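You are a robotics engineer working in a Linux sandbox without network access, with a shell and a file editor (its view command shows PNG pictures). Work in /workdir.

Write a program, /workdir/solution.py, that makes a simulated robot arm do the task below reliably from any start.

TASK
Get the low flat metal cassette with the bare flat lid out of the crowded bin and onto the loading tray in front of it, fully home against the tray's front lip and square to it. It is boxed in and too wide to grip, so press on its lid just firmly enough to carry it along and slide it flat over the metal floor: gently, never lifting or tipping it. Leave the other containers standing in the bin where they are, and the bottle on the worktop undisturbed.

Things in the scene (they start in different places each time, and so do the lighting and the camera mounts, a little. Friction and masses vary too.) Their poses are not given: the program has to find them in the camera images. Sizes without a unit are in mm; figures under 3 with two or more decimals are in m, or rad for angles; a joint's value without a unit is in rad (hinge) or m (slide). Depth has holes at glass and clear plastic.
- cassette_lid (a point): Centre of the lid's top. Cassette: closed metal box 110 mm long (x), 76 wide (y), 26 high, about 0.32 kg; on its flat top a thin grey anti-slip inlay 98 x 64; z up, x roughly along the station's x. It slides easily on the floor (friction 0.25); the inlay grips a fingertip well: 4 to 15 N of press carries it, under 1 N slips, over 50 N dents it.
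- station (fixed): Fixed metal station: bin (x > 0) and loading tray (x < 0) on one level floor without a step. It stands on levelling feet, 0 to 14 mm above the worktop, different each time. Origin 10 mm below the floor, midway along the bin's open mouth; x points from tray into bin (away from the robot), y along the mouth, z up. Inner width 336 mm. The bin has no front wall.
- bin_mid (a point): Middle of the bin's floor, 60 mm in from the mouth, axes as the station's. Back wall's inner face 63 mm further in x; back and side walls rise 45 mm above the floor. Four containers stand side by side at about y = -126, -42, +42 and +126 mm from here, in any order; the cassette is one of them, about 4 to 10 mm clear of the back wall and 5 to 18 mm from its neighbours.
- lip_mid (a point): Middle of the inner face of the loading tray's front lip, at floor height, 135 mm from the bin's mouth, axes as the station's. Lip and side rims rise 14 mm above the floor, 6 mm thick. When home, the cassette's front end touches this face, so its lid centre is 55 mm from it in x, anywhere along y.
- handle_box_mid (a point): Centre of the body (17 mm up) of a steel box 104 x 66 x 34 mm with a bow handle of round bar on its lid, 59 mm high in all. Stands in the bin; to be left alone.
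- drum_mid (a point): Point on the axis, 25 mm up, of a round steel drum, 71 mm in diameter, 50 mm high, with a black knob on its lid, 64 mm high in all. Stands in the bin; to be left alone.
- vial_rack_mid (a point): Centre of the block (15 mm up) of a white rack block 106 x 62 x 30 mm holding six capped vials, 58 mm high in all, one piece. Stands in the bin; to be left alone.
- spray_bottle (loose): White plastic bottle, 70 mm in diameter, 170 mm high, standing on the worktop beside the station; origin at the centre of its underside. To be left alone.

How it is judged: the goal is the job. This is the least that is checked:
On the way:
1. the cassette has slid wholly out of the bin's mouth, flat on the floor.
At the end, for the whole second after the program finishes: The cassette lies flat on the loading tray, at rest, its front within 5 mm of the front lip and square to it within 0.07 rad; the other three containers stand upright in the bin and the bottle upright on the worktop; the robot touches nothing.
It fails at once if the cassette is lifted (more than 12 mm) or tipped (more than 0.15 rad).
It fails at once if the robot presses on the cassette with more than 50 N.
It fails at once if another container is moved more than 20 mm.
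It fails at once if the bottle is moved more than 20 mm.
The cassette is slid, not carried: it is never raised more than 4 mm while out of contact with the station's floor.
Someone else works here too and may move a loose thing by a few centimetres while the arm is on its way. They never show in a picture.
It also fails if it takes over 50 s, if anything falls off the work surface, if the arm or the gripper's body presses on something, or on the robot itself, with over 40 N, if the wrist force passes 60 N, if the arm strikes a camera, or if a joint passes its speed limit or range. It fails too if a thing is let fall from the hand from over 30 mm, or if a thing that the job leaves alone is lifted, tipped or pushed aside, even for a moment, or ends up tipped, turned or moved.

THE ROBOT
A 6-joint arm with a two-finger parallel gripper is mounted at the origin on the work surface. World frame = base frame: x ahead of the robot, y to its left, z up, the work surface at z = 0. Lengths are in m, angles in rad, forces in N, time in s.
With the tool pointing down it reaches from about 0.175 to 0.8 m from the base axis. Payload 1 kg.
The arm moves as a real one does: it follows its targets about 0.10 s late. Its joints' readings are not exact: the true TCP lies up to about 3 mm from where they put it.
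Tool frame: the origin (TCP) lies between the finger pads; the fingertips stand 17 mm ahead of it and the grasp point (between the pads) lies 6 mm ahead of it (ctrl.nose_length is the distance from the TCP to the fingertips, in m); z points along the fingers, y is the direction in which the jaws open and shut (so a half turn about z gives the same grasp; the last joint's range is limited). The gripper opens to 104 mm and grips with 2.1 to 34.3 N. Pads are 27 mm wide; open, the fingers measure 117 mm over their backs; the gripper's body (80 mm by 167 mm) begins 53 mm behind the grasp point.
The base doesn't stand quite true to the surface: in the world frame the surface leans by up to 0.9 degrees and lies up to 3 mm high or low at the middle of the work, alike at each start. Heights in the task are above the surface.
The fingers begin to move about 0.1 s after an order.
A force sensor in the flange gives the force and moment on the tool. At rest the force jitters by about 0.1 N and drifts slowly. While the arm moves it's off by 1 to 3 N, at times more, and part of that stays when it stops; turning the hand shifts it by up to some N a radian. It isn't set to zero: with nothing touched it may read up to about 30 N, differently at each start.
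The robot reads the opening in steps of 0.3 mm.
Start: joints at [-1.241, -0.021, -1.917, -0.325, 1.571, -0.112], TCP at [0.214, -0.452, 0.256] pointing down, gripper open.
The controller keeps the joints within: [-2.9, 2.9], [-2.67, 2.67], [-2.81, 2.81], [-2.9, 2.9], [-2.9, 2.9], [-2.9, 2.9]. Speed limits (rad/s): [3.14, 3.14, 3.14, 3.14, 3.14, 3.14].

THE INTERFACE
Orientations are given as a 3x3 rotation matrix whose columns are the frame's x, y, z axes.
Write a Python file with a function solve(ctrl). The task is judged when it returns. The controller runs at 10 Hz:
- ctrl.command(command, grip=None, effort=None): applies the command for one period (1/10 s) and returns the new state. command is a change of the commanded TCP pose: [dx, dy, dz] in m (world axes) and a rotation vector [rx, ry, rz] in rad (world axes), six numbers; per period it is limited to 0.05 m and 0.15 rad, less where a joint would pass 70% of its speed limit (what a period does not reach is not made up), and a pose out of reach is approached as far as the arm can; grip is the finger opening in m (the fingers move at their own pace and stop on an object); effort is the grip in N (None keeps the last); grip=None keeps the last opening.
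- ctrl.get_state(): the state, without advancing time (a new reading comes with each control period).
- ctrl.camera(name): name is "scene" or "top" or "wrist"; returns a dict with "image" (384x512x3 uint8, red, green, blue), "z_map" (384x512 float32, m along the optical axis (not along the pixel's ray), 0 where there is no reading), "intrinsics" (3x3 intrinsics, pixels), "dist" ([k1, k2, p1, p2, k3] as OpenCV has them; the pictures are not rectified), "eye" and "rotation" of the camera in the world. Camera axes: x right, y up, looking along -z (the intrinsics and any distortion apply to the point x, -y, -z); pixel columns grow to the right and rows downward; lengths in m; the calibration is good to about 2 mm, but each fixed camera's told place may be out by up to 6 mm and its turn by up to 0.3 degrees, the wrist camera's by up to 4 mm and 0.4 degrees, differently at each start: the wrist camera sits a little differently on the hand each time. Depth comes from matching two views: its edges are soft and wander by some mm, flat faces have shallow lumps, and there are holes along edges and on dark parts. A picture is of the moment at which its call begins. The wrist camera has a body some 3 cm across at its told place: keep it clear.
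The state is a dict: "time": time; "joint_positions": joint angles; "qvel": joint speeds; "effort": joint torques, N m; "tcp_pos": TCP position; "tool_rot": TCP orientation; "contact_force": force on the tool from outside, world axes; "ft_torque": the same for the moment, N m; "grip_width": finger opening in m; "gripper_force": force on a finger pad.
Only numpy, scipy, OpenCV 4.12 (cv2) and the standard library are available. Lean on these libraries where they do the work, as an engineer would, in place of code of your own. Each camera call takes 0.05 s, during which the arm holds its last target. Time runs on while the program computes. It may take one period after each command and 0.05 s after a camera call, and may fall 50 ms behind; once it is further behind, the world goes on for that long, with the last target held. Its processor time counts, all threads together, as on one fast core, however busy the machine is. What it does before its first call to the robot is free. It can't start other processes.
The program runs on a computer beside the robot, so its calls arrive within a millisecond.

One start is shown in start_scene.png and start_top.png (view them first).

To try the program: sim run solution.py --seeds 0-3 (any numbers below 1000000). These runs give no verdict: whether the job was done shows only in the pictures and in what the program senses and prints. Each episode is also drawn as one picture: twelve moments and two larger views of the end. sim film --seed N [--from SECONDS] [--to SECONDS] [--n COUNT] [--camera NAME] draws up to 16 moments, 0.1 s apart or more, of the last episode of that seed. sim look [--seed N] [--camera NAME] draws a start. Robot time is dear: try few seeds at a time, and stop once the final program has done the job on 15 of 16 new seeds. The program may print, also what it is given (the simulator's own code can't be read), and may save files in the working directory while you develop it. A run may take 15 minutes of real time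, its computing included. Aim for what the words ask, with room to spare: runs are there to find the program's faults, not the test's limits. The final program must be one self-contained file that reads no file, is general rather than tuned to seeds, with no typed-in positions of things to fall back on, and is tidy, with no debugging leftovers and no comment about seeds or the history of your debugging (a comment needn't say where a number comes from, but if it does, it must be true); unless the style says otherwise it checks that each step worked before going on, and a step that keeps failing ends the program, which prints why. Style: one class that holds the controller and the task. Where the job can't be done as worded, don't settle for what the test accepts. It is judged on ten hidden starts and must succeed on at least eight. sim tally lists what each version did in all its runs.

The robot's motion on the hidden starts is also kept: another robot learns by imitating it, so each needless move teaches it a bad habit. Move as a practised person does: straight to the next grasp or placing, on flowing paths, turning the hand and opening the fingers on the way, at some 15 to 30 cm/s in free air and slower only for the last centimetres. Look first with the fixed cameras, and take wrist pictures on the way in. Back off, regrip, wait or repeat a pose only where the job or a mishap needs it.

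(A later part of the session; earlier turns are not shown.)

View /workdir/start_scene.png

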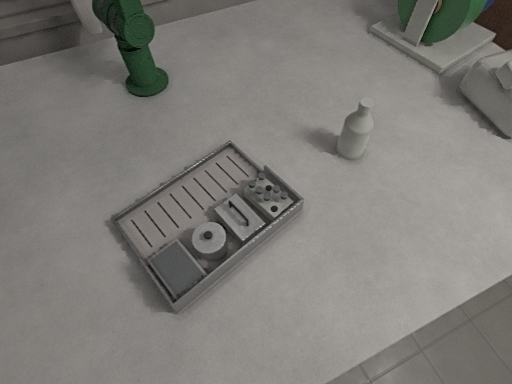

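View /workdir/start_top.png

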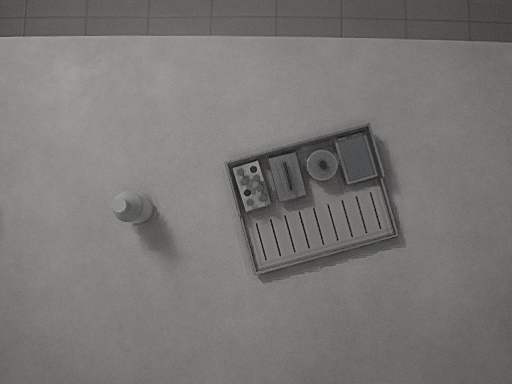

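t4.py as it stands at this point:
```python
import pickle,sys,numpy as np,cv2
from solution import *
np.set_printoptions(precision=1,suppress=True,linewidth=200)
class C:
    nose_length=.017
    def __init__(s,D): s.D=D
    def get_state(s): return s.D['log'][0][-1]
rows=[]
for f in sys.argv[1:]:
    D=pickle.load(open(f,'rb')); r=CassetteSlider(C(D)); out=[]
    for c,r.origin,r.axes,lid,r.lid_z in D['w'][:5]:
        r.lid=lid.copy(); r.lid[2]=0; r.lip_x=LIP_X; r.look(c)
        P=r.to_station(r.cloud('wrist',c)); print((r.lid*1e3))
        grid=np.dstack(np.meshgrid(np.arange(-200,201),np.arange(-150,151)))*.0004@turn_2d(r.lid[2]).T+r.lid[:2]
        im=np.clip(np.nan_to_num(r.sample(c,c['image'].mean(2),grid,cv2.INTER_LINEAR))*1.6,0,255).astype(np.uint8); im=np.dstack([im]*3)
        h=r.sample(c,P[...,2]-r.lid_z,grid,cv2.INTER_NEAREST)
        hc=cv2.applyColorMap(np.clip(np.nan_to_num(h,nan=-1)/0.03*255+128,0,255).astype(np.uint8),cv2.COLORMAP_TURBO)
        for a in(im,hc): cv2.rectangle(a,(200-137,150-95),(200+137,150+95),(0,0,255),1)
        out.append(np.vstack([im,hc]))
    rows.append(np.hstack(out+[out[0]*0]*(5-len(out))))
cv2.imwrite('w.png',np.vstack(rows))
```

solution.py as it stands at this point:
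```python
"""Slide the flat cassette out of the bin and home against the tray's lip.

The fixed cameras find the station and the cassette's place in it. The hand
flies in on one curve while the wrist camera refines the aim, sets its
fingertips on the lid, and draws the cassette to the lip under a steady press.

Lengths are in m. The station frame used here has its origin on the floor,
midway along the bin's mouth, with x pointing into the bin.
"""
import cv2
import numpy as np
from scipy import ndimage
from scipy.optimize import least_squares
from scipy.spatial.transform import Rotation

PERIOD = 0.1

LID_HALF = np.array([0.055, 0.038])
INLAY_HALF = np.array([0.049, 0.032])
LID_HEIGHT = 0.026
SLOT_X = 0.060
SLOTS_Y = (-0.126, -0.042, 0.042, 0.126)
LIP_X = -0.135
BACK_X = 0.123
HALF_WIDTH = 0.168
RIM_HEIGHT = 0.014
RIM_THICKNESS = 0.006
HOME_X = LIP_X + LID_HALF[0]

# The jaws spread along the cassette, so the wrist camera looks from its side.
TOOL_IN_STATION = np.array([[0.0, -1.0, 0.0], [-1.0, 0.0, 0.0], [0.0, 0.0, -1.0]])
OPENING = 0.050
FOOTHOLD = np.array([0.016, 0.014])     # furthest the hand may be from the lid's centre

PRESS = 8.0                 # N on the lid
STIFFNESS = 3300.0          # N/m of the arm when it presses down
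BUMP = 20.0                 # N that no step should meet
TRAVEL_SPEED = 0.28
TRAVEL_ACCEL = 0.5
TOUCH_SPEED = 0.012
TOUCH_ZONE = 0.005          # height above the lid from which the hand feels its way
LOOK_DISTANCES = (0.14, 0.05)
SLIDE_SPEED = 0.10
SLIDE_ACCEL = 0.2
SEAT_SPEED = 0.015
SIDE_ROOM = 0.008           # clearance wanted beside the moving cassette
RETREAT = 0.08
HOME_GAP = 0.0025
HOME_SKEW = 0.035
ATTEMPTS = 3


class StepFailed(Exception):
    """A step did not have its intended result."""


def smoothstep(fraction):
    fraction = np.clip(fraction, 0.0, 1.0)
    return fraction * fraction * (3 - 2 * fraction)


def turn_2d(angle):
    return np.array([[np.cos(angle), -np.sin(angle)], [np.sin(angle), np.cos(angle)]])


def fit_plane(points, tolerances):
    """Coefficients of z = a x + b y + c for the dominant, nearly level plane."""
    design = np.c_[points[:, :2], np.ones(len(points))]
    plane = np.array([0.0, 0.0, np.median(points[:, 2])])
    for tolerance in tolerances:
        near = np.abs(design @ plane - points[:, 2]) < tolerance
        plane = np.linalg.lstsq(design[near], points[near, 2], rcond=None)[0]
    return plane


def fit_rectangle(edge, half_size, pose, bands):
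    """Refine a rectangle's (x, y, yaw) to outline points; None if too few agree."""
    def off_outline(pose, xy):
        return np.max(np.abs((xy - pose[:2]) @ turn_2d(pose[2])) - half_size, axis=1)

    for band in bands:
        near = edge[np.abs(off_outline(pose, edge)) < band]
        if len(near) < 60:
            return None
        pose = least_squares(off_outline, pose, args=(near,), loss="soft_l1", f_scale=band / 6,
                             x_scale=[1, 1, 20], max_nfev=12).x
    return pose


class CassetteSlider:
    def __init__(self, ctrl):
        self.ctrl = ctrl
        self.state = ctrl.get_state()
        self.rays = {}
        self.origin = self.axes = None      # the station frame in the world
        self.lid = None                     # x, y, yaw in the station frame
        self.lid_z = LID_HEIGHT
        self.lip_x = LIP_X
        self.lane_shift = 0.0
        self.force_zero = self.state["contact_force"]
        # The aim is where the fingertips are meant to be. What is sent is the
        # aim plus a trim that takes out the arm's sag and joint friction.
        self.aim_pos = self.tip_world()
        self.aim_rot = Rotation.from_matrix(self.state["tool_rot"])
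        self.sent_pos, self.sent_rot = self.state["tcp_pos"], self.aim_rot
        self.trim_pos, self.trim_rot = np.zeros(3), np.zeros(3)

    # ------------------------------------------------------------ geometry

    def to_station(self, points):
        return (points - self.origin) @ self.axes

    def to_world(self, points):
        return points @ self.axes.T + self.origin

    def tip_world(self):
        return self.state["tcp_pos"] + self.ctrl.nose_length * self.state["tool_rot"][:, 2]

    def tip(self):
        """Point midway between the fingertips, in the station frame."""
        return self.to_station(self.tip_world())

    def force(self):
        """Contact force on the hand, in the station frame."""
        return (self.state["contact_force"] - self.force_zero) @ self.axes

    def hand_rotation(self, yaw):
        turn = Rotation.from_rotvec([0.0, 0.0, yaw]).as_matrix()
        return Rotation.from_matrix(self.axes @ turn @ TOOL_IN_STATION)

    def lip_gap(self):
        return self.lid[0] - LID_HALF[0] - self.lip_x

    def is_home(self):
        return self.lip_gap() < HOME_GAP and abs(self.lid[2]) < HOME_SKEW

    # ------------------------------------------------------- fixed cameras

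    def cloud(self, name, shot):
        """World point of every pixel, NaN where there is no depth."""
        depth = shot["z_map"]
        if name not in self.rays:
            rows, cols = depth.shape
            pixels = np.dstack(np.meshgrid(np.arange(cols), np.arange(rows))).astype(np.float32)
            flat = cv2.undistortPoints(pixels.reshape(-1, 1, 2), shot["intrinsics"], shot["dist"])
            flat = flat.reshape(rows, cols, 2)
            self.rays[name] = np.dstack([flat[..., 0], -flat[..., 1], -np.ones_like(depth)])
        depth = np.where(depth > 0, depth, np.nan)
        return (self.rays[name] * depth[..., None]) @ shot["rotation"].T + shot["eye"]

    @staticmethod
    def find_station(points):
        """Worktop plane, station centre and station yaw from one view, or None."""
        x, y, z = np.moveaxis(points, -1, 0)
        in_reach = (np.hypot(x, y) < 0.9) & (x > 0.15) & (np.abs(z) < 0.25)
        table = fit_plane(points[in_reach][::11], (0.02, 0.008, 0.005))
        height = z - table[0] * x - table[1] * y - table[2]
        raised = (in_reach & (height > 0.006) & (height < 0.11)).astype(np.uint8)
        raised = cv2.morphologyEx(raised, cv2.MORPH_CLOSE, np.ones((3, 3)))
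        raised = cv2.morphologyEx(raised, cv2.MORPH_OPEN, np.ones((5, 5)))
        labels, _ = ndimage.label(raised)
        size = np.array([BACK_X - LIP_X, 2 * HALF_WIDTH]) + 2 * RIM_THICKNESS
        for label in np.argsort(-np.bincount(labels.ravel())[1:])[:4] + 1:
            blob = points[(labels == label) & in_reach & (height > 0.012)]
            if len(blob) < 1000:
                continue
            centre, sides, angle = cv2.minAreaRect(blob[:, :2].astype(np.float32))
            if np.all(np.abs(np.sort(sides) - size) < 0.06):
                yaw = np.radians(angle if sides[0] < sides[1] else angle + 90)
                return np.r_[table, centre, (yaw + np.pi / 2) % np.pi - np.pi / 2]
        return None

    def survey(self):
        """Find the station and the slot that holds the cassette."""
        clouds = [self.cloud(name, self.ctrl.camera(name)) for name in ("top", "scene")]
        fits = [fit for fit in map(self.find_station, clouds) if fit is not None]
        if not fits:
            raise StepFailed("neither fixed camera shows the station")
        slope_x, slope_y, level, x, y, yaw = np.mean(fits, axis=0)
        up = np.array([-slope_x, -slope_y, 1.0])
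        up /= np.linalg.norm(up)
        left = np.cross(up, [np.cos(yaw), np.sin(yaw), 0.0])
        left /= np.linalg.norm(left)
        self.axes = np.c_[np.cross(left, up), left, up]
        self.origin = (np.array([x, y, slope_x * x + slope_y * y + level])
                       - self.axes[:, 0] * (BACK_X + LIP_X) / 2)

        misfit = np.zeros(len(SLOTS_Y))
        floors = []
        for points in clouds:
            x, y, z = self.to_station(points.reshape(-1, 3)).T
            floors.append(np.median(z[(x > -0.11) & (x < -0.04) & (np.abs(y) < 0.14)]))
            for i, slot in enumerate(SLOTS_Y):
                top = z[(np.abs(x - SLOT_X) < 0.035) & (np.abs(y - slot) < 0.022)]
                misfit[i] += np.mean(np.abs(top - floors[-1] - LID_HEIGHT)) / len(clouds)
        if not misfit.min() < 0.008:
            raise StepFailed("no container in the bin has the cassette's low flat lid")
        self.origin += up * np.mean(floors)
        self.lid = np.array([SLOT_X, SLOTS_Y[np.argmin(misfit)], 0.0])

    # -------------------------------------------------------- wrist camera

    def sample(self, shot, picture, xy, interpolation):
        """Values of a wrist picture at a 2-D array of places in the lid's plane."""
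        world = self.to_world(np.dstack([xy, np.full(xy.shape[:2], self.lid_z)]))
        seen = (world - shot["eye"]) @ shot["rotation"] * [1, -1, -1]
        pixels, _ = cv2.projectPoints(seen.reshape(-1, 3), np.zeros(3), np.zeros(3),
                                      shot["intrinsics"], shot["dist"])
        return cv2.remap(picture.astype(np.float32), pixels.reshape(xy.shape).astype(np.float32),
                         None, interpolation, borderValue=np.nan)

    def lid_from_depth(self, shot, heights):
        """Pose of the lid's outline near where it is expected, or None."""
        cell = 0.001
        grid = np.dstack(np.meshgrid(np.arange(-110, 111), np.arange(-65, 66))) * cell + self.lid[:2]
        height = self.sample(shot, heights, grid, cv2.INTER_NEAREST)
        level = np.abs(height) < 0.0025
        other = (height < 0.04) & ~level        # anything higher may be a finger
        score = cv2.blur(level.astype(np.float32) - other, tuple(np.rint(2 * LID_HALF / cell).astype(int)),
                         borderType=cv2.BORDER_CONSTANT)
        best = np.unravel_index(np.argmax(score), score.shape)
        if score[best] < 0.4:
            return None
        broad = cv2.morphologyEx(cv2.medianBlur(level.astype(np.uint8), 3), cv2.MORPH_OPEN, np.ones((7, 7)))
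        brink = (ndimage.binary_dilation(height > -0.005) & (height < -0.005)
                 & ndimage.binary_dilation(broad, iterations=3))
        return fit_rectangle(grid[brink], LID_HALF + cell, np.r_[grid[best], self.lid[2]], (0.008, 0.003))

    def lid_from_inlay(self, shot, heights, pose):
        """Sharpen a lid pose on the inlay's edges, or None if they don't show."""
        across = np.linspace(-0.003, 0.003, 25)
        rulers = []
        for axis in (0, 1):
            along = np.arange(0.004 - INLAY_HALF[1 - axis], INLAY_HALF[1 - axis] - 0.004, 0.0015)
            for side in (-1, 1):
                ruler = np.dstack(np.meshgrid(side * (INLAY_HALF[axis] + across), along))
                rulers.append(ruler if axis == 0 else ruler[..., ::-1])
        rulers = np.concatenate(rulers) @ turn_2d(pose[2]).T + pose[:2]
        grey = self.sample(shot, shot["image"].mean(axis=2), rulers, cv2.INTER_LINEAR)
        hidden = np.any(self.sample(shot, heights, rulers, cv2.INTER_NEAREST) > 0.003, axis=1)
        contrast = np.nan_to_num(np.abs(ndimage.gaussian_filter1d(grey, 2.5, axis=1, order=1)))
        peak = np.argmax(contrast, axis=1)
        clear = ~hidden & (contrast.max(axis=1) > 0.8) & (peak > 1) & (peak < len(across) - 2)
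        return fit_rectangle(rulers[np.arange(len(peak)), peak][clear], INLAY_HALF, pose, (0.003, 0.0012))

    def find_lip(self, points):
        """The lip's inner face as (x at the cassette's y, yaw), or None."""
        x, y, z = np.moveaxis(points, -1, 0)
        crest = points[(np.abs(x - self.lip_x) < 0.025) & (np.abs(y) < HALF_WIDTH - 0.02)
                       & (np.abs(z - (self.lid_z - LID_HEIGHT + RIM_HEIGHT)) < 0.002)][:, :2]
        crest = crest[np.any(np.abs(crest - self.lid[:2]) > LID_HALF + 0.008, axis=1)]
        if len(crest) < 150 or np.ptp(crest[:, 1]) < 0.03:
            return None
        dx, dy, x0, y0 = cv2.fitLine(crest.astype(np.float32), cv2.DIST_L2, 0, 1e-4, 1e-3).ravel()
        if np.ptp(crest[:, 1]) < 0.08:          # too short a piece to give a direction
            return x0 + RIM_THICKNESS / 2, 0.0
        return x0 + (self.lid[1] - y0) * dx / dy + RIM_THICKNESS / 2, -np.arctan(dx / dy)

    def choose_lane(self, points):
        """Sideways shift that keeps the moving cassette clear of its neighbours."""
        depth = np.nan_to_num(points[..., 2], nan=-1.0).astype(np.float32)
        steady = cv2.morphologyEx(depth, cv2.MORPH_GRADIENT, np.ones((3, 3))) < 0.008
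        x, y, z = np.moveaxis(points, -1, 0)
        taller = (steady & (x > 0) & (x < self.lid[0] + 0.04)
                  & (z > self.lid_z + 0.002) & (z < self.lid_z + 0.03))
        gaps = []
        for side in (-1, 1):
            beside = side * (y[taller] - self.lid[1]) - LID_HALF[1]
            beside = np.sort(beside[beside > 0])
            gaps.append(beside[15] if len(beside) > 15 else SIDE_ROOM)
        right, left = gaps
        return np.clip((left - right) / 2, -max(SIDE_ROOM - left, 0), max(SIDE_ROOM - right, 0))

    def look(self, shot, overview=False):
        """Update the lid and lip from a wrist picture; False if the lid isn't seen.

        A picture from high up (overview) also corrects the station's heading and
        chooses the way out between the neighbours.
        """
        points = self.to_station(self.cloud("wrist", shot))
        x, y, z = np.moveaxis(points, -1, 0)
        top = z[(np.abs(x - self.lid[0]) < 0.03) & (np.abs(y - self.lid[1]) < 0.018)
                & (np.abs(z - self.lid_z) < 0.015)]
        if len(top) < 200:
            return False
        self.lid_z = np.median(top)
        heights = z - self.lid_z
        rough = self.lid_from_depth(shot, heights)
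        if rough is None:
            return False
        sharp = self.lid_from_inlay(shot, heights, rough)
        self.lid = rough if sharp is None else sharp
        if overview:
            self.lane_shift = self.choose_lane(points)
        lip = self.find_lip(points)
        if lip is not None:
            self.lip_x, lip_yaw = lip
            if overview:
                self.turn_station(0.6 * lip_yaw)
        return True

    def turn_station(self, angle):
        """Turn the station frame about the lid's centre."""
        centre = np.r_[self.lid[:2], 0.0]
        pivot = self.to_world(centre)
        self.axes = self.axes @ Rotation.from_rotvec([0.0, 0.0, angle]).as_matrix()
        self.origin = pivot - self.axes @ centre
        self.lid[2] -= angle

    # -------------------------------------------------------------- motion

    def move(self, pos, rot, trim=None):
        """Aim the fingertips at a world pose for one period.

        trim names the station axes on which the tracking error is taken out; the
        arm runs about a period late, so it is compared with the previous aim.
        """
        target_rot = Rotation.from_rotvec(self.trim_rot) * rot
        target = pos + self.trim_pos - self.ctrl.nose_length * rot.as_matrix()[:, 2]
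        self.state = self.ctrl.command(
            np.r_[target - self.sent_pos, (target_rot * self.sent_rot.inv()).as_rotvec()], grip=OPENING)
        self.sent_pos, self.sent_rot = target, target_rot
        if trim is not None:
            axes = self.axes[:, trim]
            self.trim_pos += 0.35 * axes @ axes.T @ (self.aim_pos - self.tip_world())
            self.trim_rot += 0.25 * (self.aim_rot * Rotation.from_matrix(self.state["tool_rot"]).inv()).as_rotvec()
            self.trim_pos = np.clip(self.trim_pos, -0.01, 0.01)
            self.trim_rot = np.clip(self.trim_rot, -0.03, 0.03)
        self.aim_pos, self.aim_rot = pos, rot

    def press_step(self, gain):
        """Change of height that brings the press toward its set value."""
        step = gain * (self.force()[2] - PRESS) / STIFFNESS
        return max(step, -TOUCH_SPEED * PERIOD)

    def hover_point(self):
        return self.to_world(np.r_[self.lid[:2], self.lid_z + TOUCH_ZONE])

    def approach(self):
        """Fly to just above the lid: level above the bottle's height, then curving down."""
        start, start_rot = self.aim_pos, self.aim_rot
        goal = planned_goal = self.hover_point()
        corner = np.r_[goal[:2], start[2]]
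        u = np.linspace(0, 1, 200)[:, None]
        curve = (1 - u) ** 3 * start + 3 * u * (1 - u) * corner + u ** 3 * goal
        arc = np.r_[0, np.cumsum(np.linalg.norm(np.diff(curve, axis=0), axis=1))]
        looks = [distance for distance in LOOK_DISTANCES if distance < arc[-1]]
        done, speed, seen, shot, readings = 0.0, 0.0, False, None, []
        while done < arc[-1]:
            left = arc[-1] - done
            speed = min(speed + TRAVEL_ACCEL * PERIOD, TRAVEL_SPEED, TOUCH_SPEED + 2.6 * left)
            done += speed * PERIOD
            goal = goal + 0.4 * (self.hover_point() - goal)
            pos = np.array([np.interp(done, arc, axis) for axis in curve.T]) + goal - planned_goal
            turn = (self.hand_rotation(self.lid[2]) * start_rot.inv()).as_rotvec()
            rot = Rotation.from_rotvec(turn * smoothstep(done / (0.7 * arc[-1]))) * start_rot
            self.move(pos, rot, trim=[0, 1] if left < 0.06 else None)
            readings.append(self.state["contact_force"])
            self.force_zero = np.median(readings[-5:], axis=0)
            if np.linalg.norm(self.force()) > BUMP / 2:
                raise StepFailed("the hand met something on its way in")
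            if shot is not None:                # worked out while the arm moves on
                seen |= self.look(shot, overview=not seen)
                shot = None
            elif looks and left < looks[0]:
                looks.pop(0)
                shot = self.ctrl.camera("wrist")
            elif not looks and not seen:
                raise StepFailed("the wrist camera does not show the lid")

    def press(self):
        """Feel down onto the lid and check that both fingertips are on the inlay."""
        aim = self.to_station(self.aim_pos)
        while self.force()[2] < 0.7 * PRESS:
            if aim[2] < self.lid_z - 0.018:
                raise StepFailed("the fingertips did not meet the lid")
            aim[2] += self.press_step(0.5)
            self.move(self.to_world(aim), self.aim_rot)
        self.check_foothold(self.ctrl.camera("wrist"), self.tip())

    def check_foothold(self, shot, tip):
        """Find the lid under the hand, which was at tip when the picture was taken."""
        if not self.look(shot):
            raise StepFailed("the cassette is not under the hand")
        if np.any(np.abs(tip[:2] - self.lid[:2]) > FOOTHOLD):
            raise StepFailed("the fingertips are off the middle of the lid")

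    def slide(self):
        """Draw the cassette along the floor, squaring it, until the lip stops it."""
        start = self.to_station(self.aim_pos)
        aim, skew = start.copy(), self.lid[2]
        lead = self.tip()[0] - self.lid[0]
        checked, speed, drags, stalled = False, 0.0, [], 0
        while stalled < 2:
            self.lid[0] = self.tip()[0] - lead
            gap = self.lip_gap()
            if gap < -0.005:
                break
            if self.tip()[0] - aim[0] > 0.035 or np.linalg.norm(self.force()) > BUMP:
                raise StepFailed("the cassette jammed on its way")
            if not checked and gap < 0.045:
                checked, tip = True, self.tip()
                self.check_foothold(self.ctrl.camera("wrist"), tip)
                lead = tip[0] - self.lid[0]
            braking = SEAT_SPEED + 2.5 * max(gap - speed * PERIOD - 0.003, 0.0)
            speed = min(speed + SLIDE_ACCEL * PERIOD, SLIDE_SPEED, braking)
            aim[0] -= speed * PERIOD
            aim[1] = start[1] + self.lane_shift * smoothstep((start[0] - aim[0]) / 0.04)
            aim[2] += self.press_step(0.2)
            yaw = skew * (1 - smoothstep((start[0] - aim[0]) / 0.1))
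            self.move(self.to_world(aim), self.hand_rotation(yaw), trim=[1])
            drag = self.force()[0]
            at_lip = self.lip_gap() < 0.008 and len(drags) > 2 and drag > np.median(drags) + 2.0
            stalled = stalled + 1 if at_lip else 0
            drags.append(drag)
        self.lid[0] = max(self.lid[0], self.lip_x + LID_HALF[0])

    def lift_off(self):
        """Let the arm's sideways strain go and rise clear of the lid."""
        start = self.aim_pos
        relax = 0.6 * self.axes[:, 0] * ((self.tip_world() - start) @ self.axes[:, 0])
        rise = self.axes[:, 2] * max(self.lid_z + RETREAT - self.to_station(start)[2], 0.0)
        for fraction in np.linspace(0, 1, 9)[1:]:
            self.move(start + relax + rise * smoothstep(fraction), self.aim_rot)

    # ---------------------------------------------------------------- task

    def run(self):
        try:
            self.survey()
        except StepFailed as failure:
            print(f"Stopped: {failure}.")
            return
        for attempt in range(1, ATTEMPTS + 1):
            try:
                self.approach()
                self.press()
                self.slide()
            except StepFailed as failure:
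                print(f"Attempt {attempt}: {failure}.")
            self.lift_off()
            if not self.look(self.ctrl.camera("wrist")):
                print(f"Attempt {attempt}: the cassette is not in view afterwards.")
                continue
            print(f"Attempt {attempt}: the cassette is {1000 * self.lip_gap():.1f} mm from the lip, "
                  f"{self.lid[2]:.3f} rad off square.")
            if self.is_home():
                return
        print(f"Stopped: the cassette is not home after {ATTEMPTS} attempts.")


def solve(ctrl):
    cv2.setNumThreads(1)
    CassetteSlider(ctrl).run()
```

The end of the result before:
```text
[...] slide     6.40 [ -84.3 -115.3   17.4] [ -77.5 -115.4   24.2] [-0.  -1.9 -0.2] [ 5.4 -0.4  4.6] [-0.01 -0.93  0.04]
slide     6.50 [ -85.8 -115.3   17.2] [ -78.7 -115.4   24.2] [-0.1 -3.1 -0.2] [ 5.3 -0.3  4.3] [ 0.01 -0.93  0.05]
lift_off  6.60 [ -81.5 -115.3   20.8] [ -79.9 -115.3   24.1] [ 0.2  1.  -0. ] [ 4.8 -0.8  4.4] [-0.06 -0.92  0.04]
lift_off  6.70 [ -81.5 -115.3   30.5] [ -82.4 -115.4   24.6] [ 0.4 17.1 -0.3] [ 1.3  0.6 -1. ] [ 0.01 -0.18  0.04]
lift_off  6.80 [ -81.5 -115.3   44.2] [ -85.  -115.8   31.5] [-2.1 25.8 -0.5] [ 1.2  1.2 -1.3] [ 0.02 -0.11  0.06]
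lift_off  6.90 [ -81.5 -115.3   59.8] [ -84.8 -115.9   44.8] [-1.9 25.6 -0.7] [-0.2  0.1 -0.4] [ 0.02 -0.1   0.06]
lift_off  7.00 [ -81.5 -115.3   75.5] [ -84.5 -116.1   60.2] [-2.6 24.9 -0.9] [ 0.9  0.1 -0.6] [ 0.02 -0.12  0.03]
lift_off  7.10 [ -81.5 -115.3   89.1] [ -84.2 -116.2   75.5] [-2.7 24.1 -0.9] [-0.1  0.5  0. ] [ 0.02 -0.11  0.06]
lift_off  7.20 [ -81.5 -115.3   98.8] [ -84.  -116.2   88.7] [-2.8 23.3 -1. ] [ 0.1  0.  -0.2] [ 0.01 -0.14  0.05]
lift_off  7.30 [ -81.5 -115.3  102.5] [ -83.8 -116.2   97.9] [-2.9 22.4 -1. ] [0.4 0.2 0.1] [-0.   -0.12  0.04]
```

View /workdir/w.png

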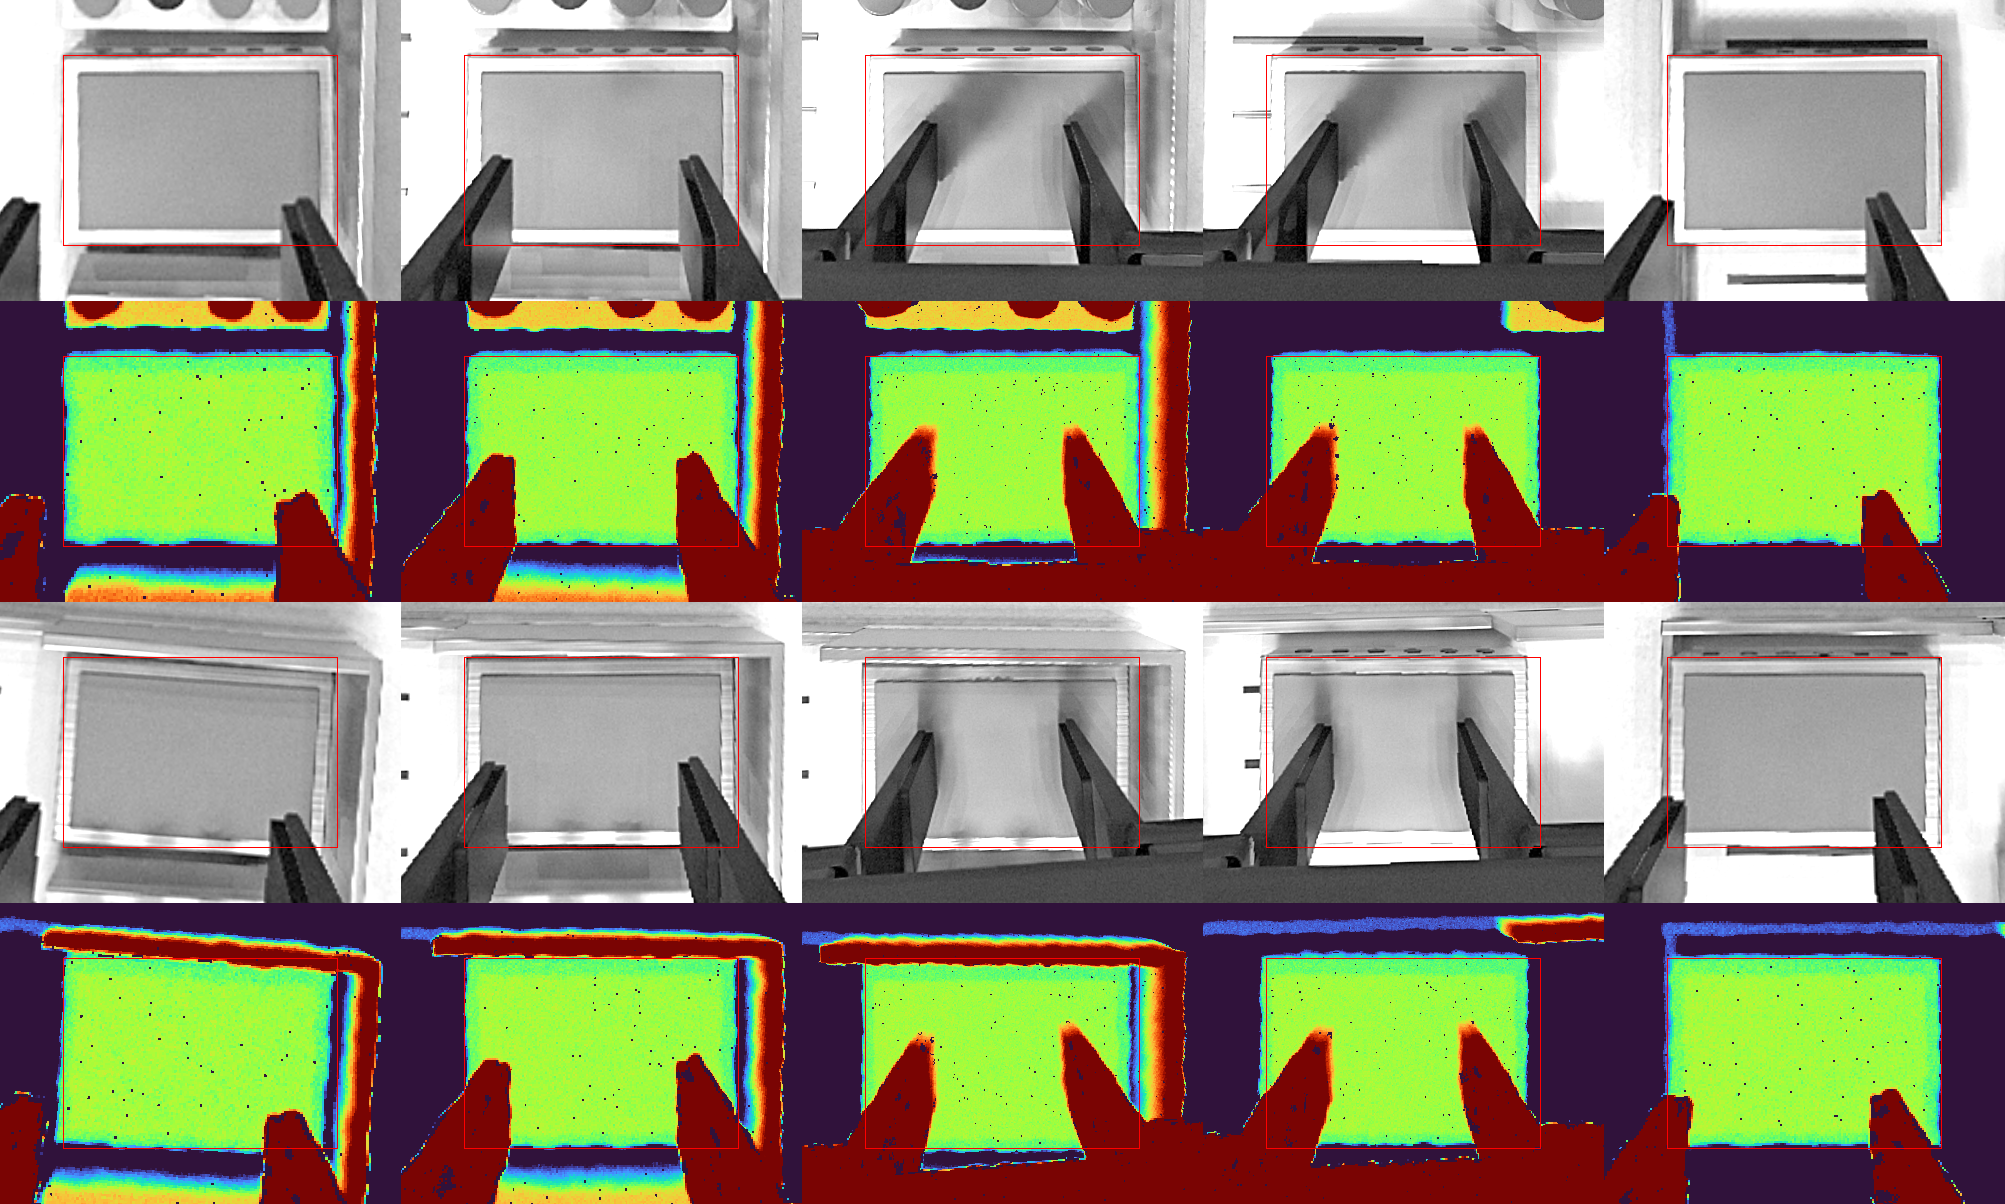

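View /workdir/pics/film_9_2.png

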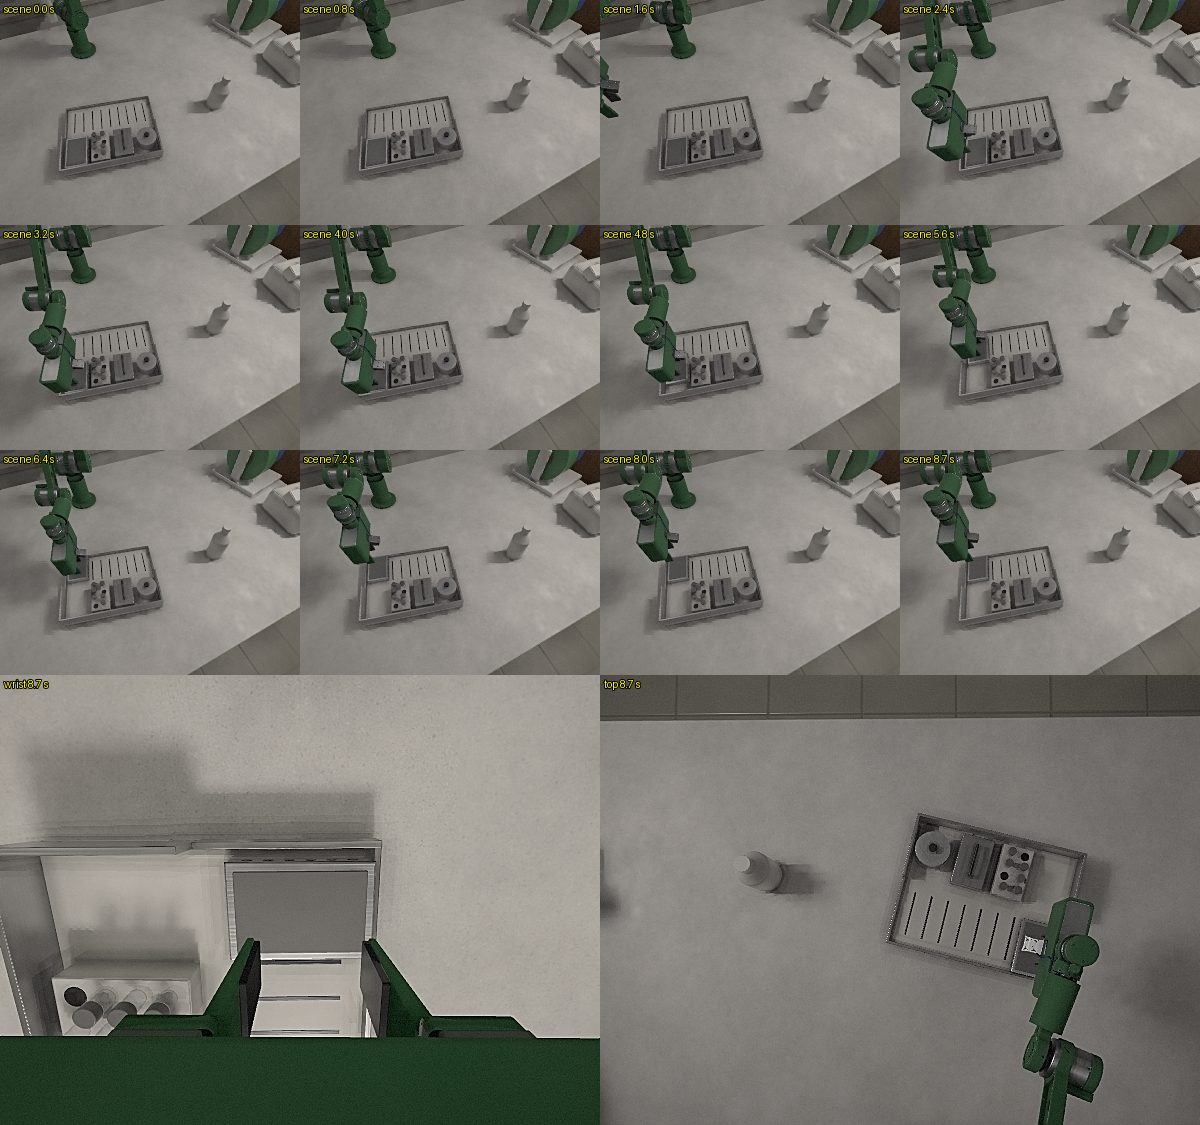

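```bash
cd /workdir; cat > ed.py <<'E'
import re
s=open('solution.py').read()
def cut(a,b,new):
    global s
    i=s.index(a); j=s.index(b,i); s=s[:i]+new+s[j:]
def rep(a,b):
    global s
    assert s.count(a)==1,a; s=s.replace(a,b)
rep("from scipy.optimize import least_squares\n","")
cut("def fit_rectangle","class CassetteSlider",'''def edge_pair(places, weights, half_size):
    """Score and midpoint of the best two edges about 2 * half_size apart on a line."""
    step, span = 0.00025, 0.08
    count = round(2 * span / step)
    profile, _ = np.histogram(places, count, (-span, span), weights=weights)
    profile = np.sqrt(ndimage.gaussian_filter1d(profile, 1.5))      # both edges must show
    widths = np.arange(round(1.92 * half_size / step), round(2.06 * half_size / step))[:, None]
    first = np.arange(count - widths.max())
    middle = (first + widths / 2 + 0.5) * step - span
    score = (profile[first] + profile[first + widths]) * (np.abs(middle) < 0.007)
    return score.max(), middle.flat[np.argmax(score)]


''')
cut("    def lid_from_depth","    def find_lip",'''    def lid_from_depth(self, shot, heights):
        """Centre of the lid-sized level patch near where it is expected, or None."""
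        cell = 0.002
        grid = np.dstack(np.meshgrid(np.arange(-55, 56), np.arange(-33, 34))) * cell + self.lid[:2]
        height = self.sample(shot, heights, grid, cv2.INTER_NEAREST)
        level = np.abs(height) < 0.0025
        vote = level.astype(np.float32) - (height < -0.0025)        # higher things only hide it
        size = tuple(2 * int(half / cell) + 1 for half in LID_HALF - cell / 2)
        score = cv2.blur(vote, size, borderType=cv2.BORDER_CONSTANT)
        best = np.unravel_index(np.argmax(score), score.shape)
        return grid[best] if score[best] > 0.4 else None

    def lid_from_inlay(self, shot, heights, centre):
        """Lid pose from the inlay's four edges around centre, or None if they don't show."""
        cell = 0.0005
        grid = np.dstack(np.meshgrid(np.arange(-120, 121), np.arange(-88, 89))) * cell
        layers = self.sample(shot, np.dstack([shot["image"].mean(axis=2), heights]),
                             grid + centre, cv2.INTER_LINEAR)
        on_lid = cv2.medianBlur((np.abs(layers[..., 1]) < 0.003).astype(np.uint8), 7)
        on_lid = cv2.erode(on_lid, np.ones((7, 7))) > 0
        grey = np.log(10 + np.nan_to_num(layers[..., 0]))
        edges = []
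        for order in ((0, 1), (1, 0)):
            contrast = np.abs(ndimage.gaussian_filter(grey, 1.2, order=order))
            strong = on_lid & (contrast > 0.008)
            edges.append((grid[strong], np.minimum(contrast[strong], 0.08).astype(float)))
        if min(len(xy) for xy, _ in edges) < 100:
            return None

        def fit(yaw):
            turn = turn_2d(yaw)
            scores, middle = zip(*(edge_pair(xy @ turn[:, axis], weights, INLAY_HALF[axis])
                                   for axis, (xy, weights) in enumerate(edges)))
            return sum(scores), *(centre + turn @ middle), yaw

        coarse = max(map(fit, np.linspace(-0.15, 0.15, 16)))[-1]
        return np.array(max(map(fit, coarse + np.linspace(-0.016, 0.016, 9)))[1:])

''')
cut("        rough = self.lid_from_depth","        if overview:\n            self.lane",'''        centre = self.lid_from_depth(shot, heights)
        if centre is None:
            return False
        pose = self.lid_from_inlay(shot, heights, centre)
        self.lid = np.r_[centre, 0.0] if pose is None else pose
''')
rep("borderValue=np.nan)","borderValue=(np.nan,) * 4)")
rep("self.hand_rotation(self.lid[2]) * start_rot","self.hand_rotation(0.0) * start_rot")
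rep("yaw = skew * (1 - smoothstep((start[0] - aim[0]) / 0.1))","yaw = -skew * smoothstep((start[0] - aim[0]) / 0.1)")
rep("while done < arc[-1]:","while arc[-1] - done > TOUCH_SPEED * PERIOD:")
rep("TOUCH_ZONE = 0.005 ","TOUCH_ZONE = 0.003 ")
rep("self.press_step(0.2)","self.press_step(0.3)")
rep("HOME_GAP = 0.0025","HOME_GAP = 0.002")
rep("""        relax = 0.6 *""","""        self.trim_rot = self.unloaded_trim
        relax = 0.7 *""")
rep("""        self.trim_pos, self.trim_rot = np.zeros(3), np.zeros(3)
""","""        self.trim_pos = self.trim_rot = self.unloaded_trim = np.zeros(3)
""")
cut("            self.trim_pos += 0.35","        self.aim_pos, self.aim_rot = pos",'''            offset = axes @ axes.T @ (self.aim_pos - self.tip_world())
            twist = (self.aim_rot * Rotation.from_matrix(self.state["tool_rot"]).inv()).as_rotvec()
            self.trim_pos = np.clip(self.trim_pos + 0.35 * offset, -0.01, 0.01)
            self.trim_rot = np.clip(self.trim_rot + 0.25 * twist, -0.03, 0.03)
''')
rep("""        aim = self.to_station(self.aim_pos)
        while self.force""","""        aim = self.to_station(self.aim_pos)
        self.unloaded_trim = self.trim_rot
        while self.force""")
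open('solution.py','w').write(s)
E
python3 ed.py; sed -i 's/((r-pose)\*1e3)/((r[:2]-pose)*1e3)/' tail.txt
sed -i 's/r.look(c)$/t=time.process_time(); r.look(c); t=time.process_time()-t/; s/print((r.lid\*1e3))/print(r.lid*1e3,int(t*1e3))/; s/import pickle,/import time,pickle,/' t4.py;  python3 t4.py data/r_*
```

View /workdir/w.png

```text
[ 59.3  48.2 -14. ] 117
[ 59.3  47.9 -14. ] 34
[ 60.2  47.8 -18. ] 31
[-36.8  47.5  -2. ] 36
[-83.6  47.9   6. ] 31
[  62.5 -117.8   -2. ] 48
[  62.8 -118.5  -10. ] 33
[  64.1 -118.6   -6. ] 31
[ -42.8 -114.4   30. ] 34
[ -79.1 -115.1    6. ] 33
```

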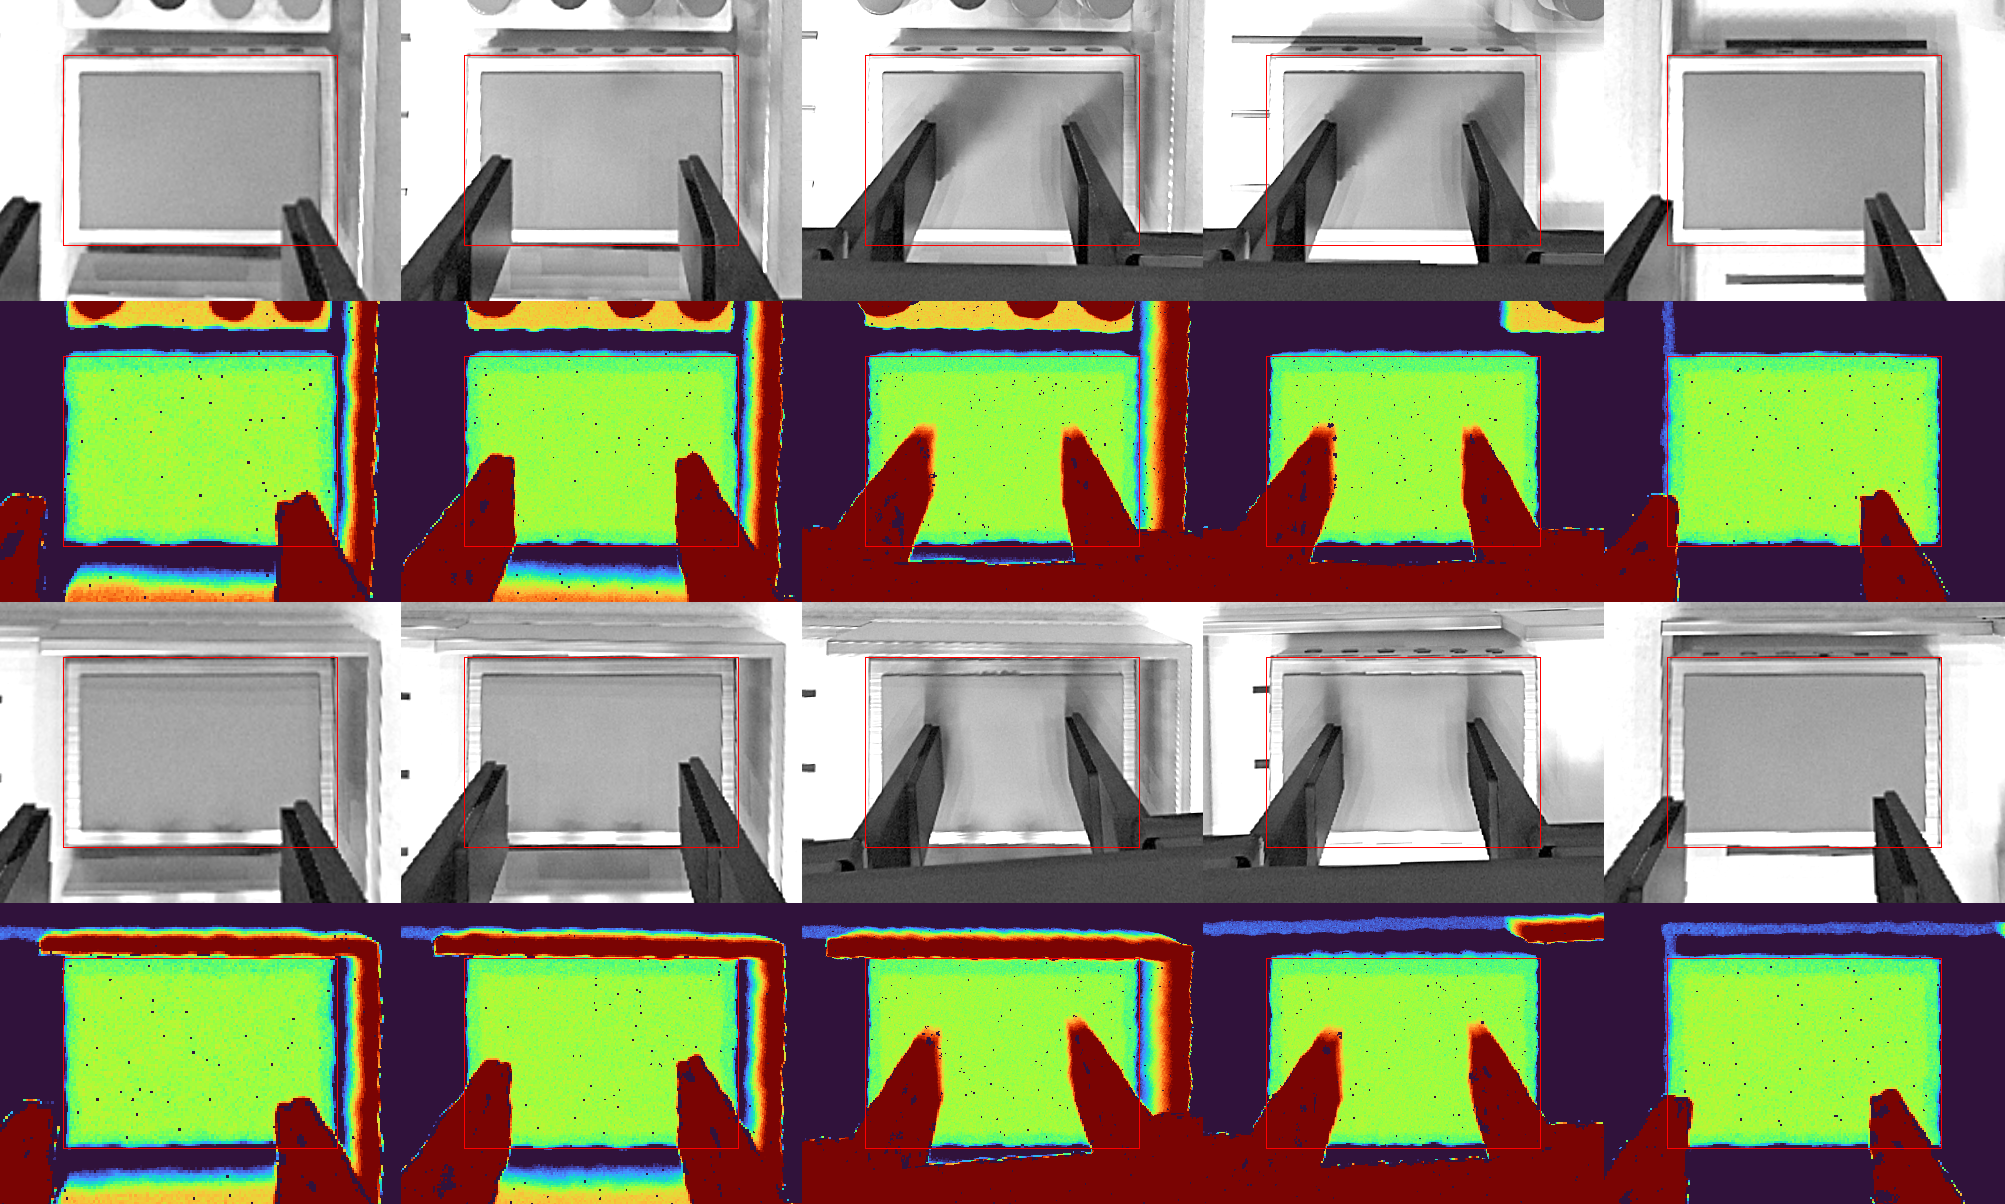

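```bash
cd /workdir; rm data/r_*; cat solution.py tail.txt > dev.py; sim run dev.py --seeds 2-5
cat > diff.py <<'E'
import pickle,sys,numpy as np,cv2
rows=[]
for f in sys.argv[1:]:
    D=pickle.load(open(f,'rb')); _,o,A,_,_=D['w'][-1]
    def orth(c,z=0.03):
        g=np.dstack(np.meshgrid(np.arange(200,-200,-1),np.arange(160,-170,-1)))[...,::-1]*.001
        seen=(np.dstack([g,np.full(g.shape[:2],z)])@A.T+o-c['eye'])@c['rotation']*[1,-1,-1]
        px=cv2.projectPoints(seen.reshape(-1,3),np.zeros(3),np.zeros(3),c['intrinsics'],c['dist'])[0].reshape(g.shape).astype(np.float32)
        return cv2.remap(c['image'].mean(2).astype(np.float32),px,None,cv2.INTER_CUBIC)
    a,b=orth(D['scene']),orth(D['endscene']); w=orth(D['w'][-1][0],D['w'][-1][4]-.012)
    rows.append(np.clip(np.hstack([b*1.4,128+3*(b-a),w*1.2]),0,255).astype(np.uint8))
if len(rows)>4:
    rows+= [rows[0]*0]*(len(rows)%2); rows=[np.hstack(rows[i:i+2]) for i in range(0,len(rows),2)]
cv2.imwrite('d.png',np.vstack(rows))
E
python3 diff.py data/r_*
```

View /workdir/d.png

```text
seed 2: ran (8.65 s)
  peaks (forces smoothed over 0.04 s; joint_speed as a share of its limit): {'wrist_N': 8.43, 'joint_speed': 0.41}
  printed:
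    look t2.2 True lid [  62.4 -117.9   -8. ] z22.8 tip [  59.4 -128.5  119.7] d [2.4 2.1] lip [-132.7   10. ] lane2.3 68ms
    look t2.6 True lid [  62.8 -118.5  -10. ] z22.6 tip [  62.5 -122.9   63.4] d [2.4 1.4] lip [-131.7    7.8] lane2.3 37ms
    look t3.8 True lid [  63.8 -118.7   -6. ] z22.7 tip [  63.5 -118.2   24.5] d [1.  1.9] lip None lane2.3 41ms
    look t5.2 True lid [ -33.2 -116.7   -2. ] z22.5 tip [ -33.7 -116.4   24.2] d [ 2.2 -0. ] lip [-132.1    0. ] lane2.3 46ms
    look t7.2 True lid [ -79.2 -115.9    6. ] z22.4 tip [ -85.  -116.7   97.9] d [1.9 0.8] lip None lane2.3 36ms
    Attempt 1: the cassette is -2.1 mm from the lip, 0.006 rad off square.
    fz 4.8..8.7 fxmax 6.4 |fy| 0.7  y range 2.4  slide 2.5s press 0.6s
    data/r_213557297.pkl
seed 3: ran (9.25 s)
  peaks (forces smoothed over 0.04 s; joint_speed as a share of its limit): {'wrist_N': 8.38, 'joint_speed': 0.31}
  printed:
    look t2.6 True lid [61.2 46.5 11.1] z26.0 tip [ 53.9  34.3 138.9] d [-0.8  0.5] lip [-132.4   11.5] lane0.0 68ms
    look t3.1 True lid [61.6 45.9  2. ] z25.8 tip [61.4 44.3 62.8] d [2.4 1.4] lip [-132.1    0. ] lane0.0 35ms
    look t4.4 True lid [62.4 45.6 -2. ] z25.9 tip [62.2 46.7 25.5] d [ 0.7 -0.3] lip None lane0.0 39ms
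    look t5.8 True lid [-34.4  44.3   6. ] z25.8 tip [-34.6  45.7  25.3] d [2.  0.6] lip [-132.4    2. ] lane0.0 39ms
    look t7.8 True lid [-79.  45.   6.] z25.7 tip [-85.1  44.9 101. ] d [2.4 0.8] lip [-133.     1.6] lane0.0 39ms
    Attempt 1: the cassette is -1.0 mm from the lip, 0.006 rad off square.
    fz 4.8..8.7 fxmax 5.9 |fy| 1.0  y range 1.5  slide 2.5s press 0.7s
    data/r_213556333.pkl
seed 4: ran (8.55 s)
  peaks (forces smoothed over 0.04 s; joint_speed as a share of its limit): {'wrist_N': 8.57, 'joint_speed': 0.39}
  printed:
    look t2.4 True lid [  65.7 -123.6   13.5] z21.4 tip [  57.5 -131.2  132.2] d [-0.3  2.4] lip [-129.7    7.6] lane3.3 75ms
    look t2.8 True lid [  66.4 -124.4   10. ] z21.4 tip [  65.4 -125.1   56.1] d [2.7 1.3] lip [-129.3    0. ] lane3.3 45ms
    look t3.7 True lid [  67.3 -125.1   14. ] z21.5 tip [  67.1 -123.3   26. ] d [0.8 3.3] lip None lane3.3 50ms
    look t5.0 True lid [ -29.3 -122.2   -2. ] z21.2 tip [ -29.6 -120.4   25.7] d [ 2.1 -1.1] lip [-129.    0.] lane3.3 35ms
    look t7.1 True lid [ -75.5 -121.2   14. ] z21.0 tip [ -81.2 -122.2   97. ] d [2.5 1. ] lip None lane3.3 35ms
    Attempt 1: the cassette is -1.5 mm from the lip, 0.014 rad off square.
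    fz 4.3..8.4 fxmax 5.9 |fy| 1.1  y range 3.3  slide 2.5s press 0.4s
    data/r_213555910.pkl
seed 5: ran (9.55 s)
  peaks (forces smoothed over 0.04 s; joint_speed as a share of its limit): {'wrist_N': 8.67, 'joint_speed': 0.33}
  printed:
    look t3.2 True lid [ 56.4 121.6 -11.9] z22.2 tip [ 55.  119.2 127.9] d [-1.6  1.6] lip [-138.5    3.2] lane-4.6 61ms
    look t3.7 True lid [ 56.8 120.6 -10. ] z22.5 tip [ 58.  120.7  56. ] d [ 2.4 -1. ] lip None lane-4.6 34ms
    look t4.7 True lid [ 57.8 120.2 -14. ] z22.6 tip [ 57.7 121.1  26.3] d [ 1.  -0.4] lip None lane-4.6 39ms
    look t6.0 True lid [-38.6 115.3  -2. ] z22.6 tip [-38.9 116.2  26.1] d [ 2.2 -0.9] lip [-137.2   -3. ] lane-4.6 39ms
    look t8.1 True lid [-83.8 116.9   6. ] z22.1 tip [-89.1 115.4  98.6] d [ 2.4 -0.5] lip [-138.5    1.7] lane-4.6 35ms
    Attempt 1: the cassette is -0.3 mm from the lip, 0.006 rad off square.
    fz 5.0..8.7 fxmax 5.9 |fy| 1.2  y range 5.2  slide 2.5s press 0.5s
    data/r_213556296.pkl
seed 2 drawn, picture: /workdir/pics/film_13_2.png
seed 3 drawn, picture: /workdir/pics/film_13_3.png
seed 4 drawn, picture: /workdir/pics/film_13_4.png
seed 5 drawn, picture: /workdir/pics/film_13_5.png
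4 run
```

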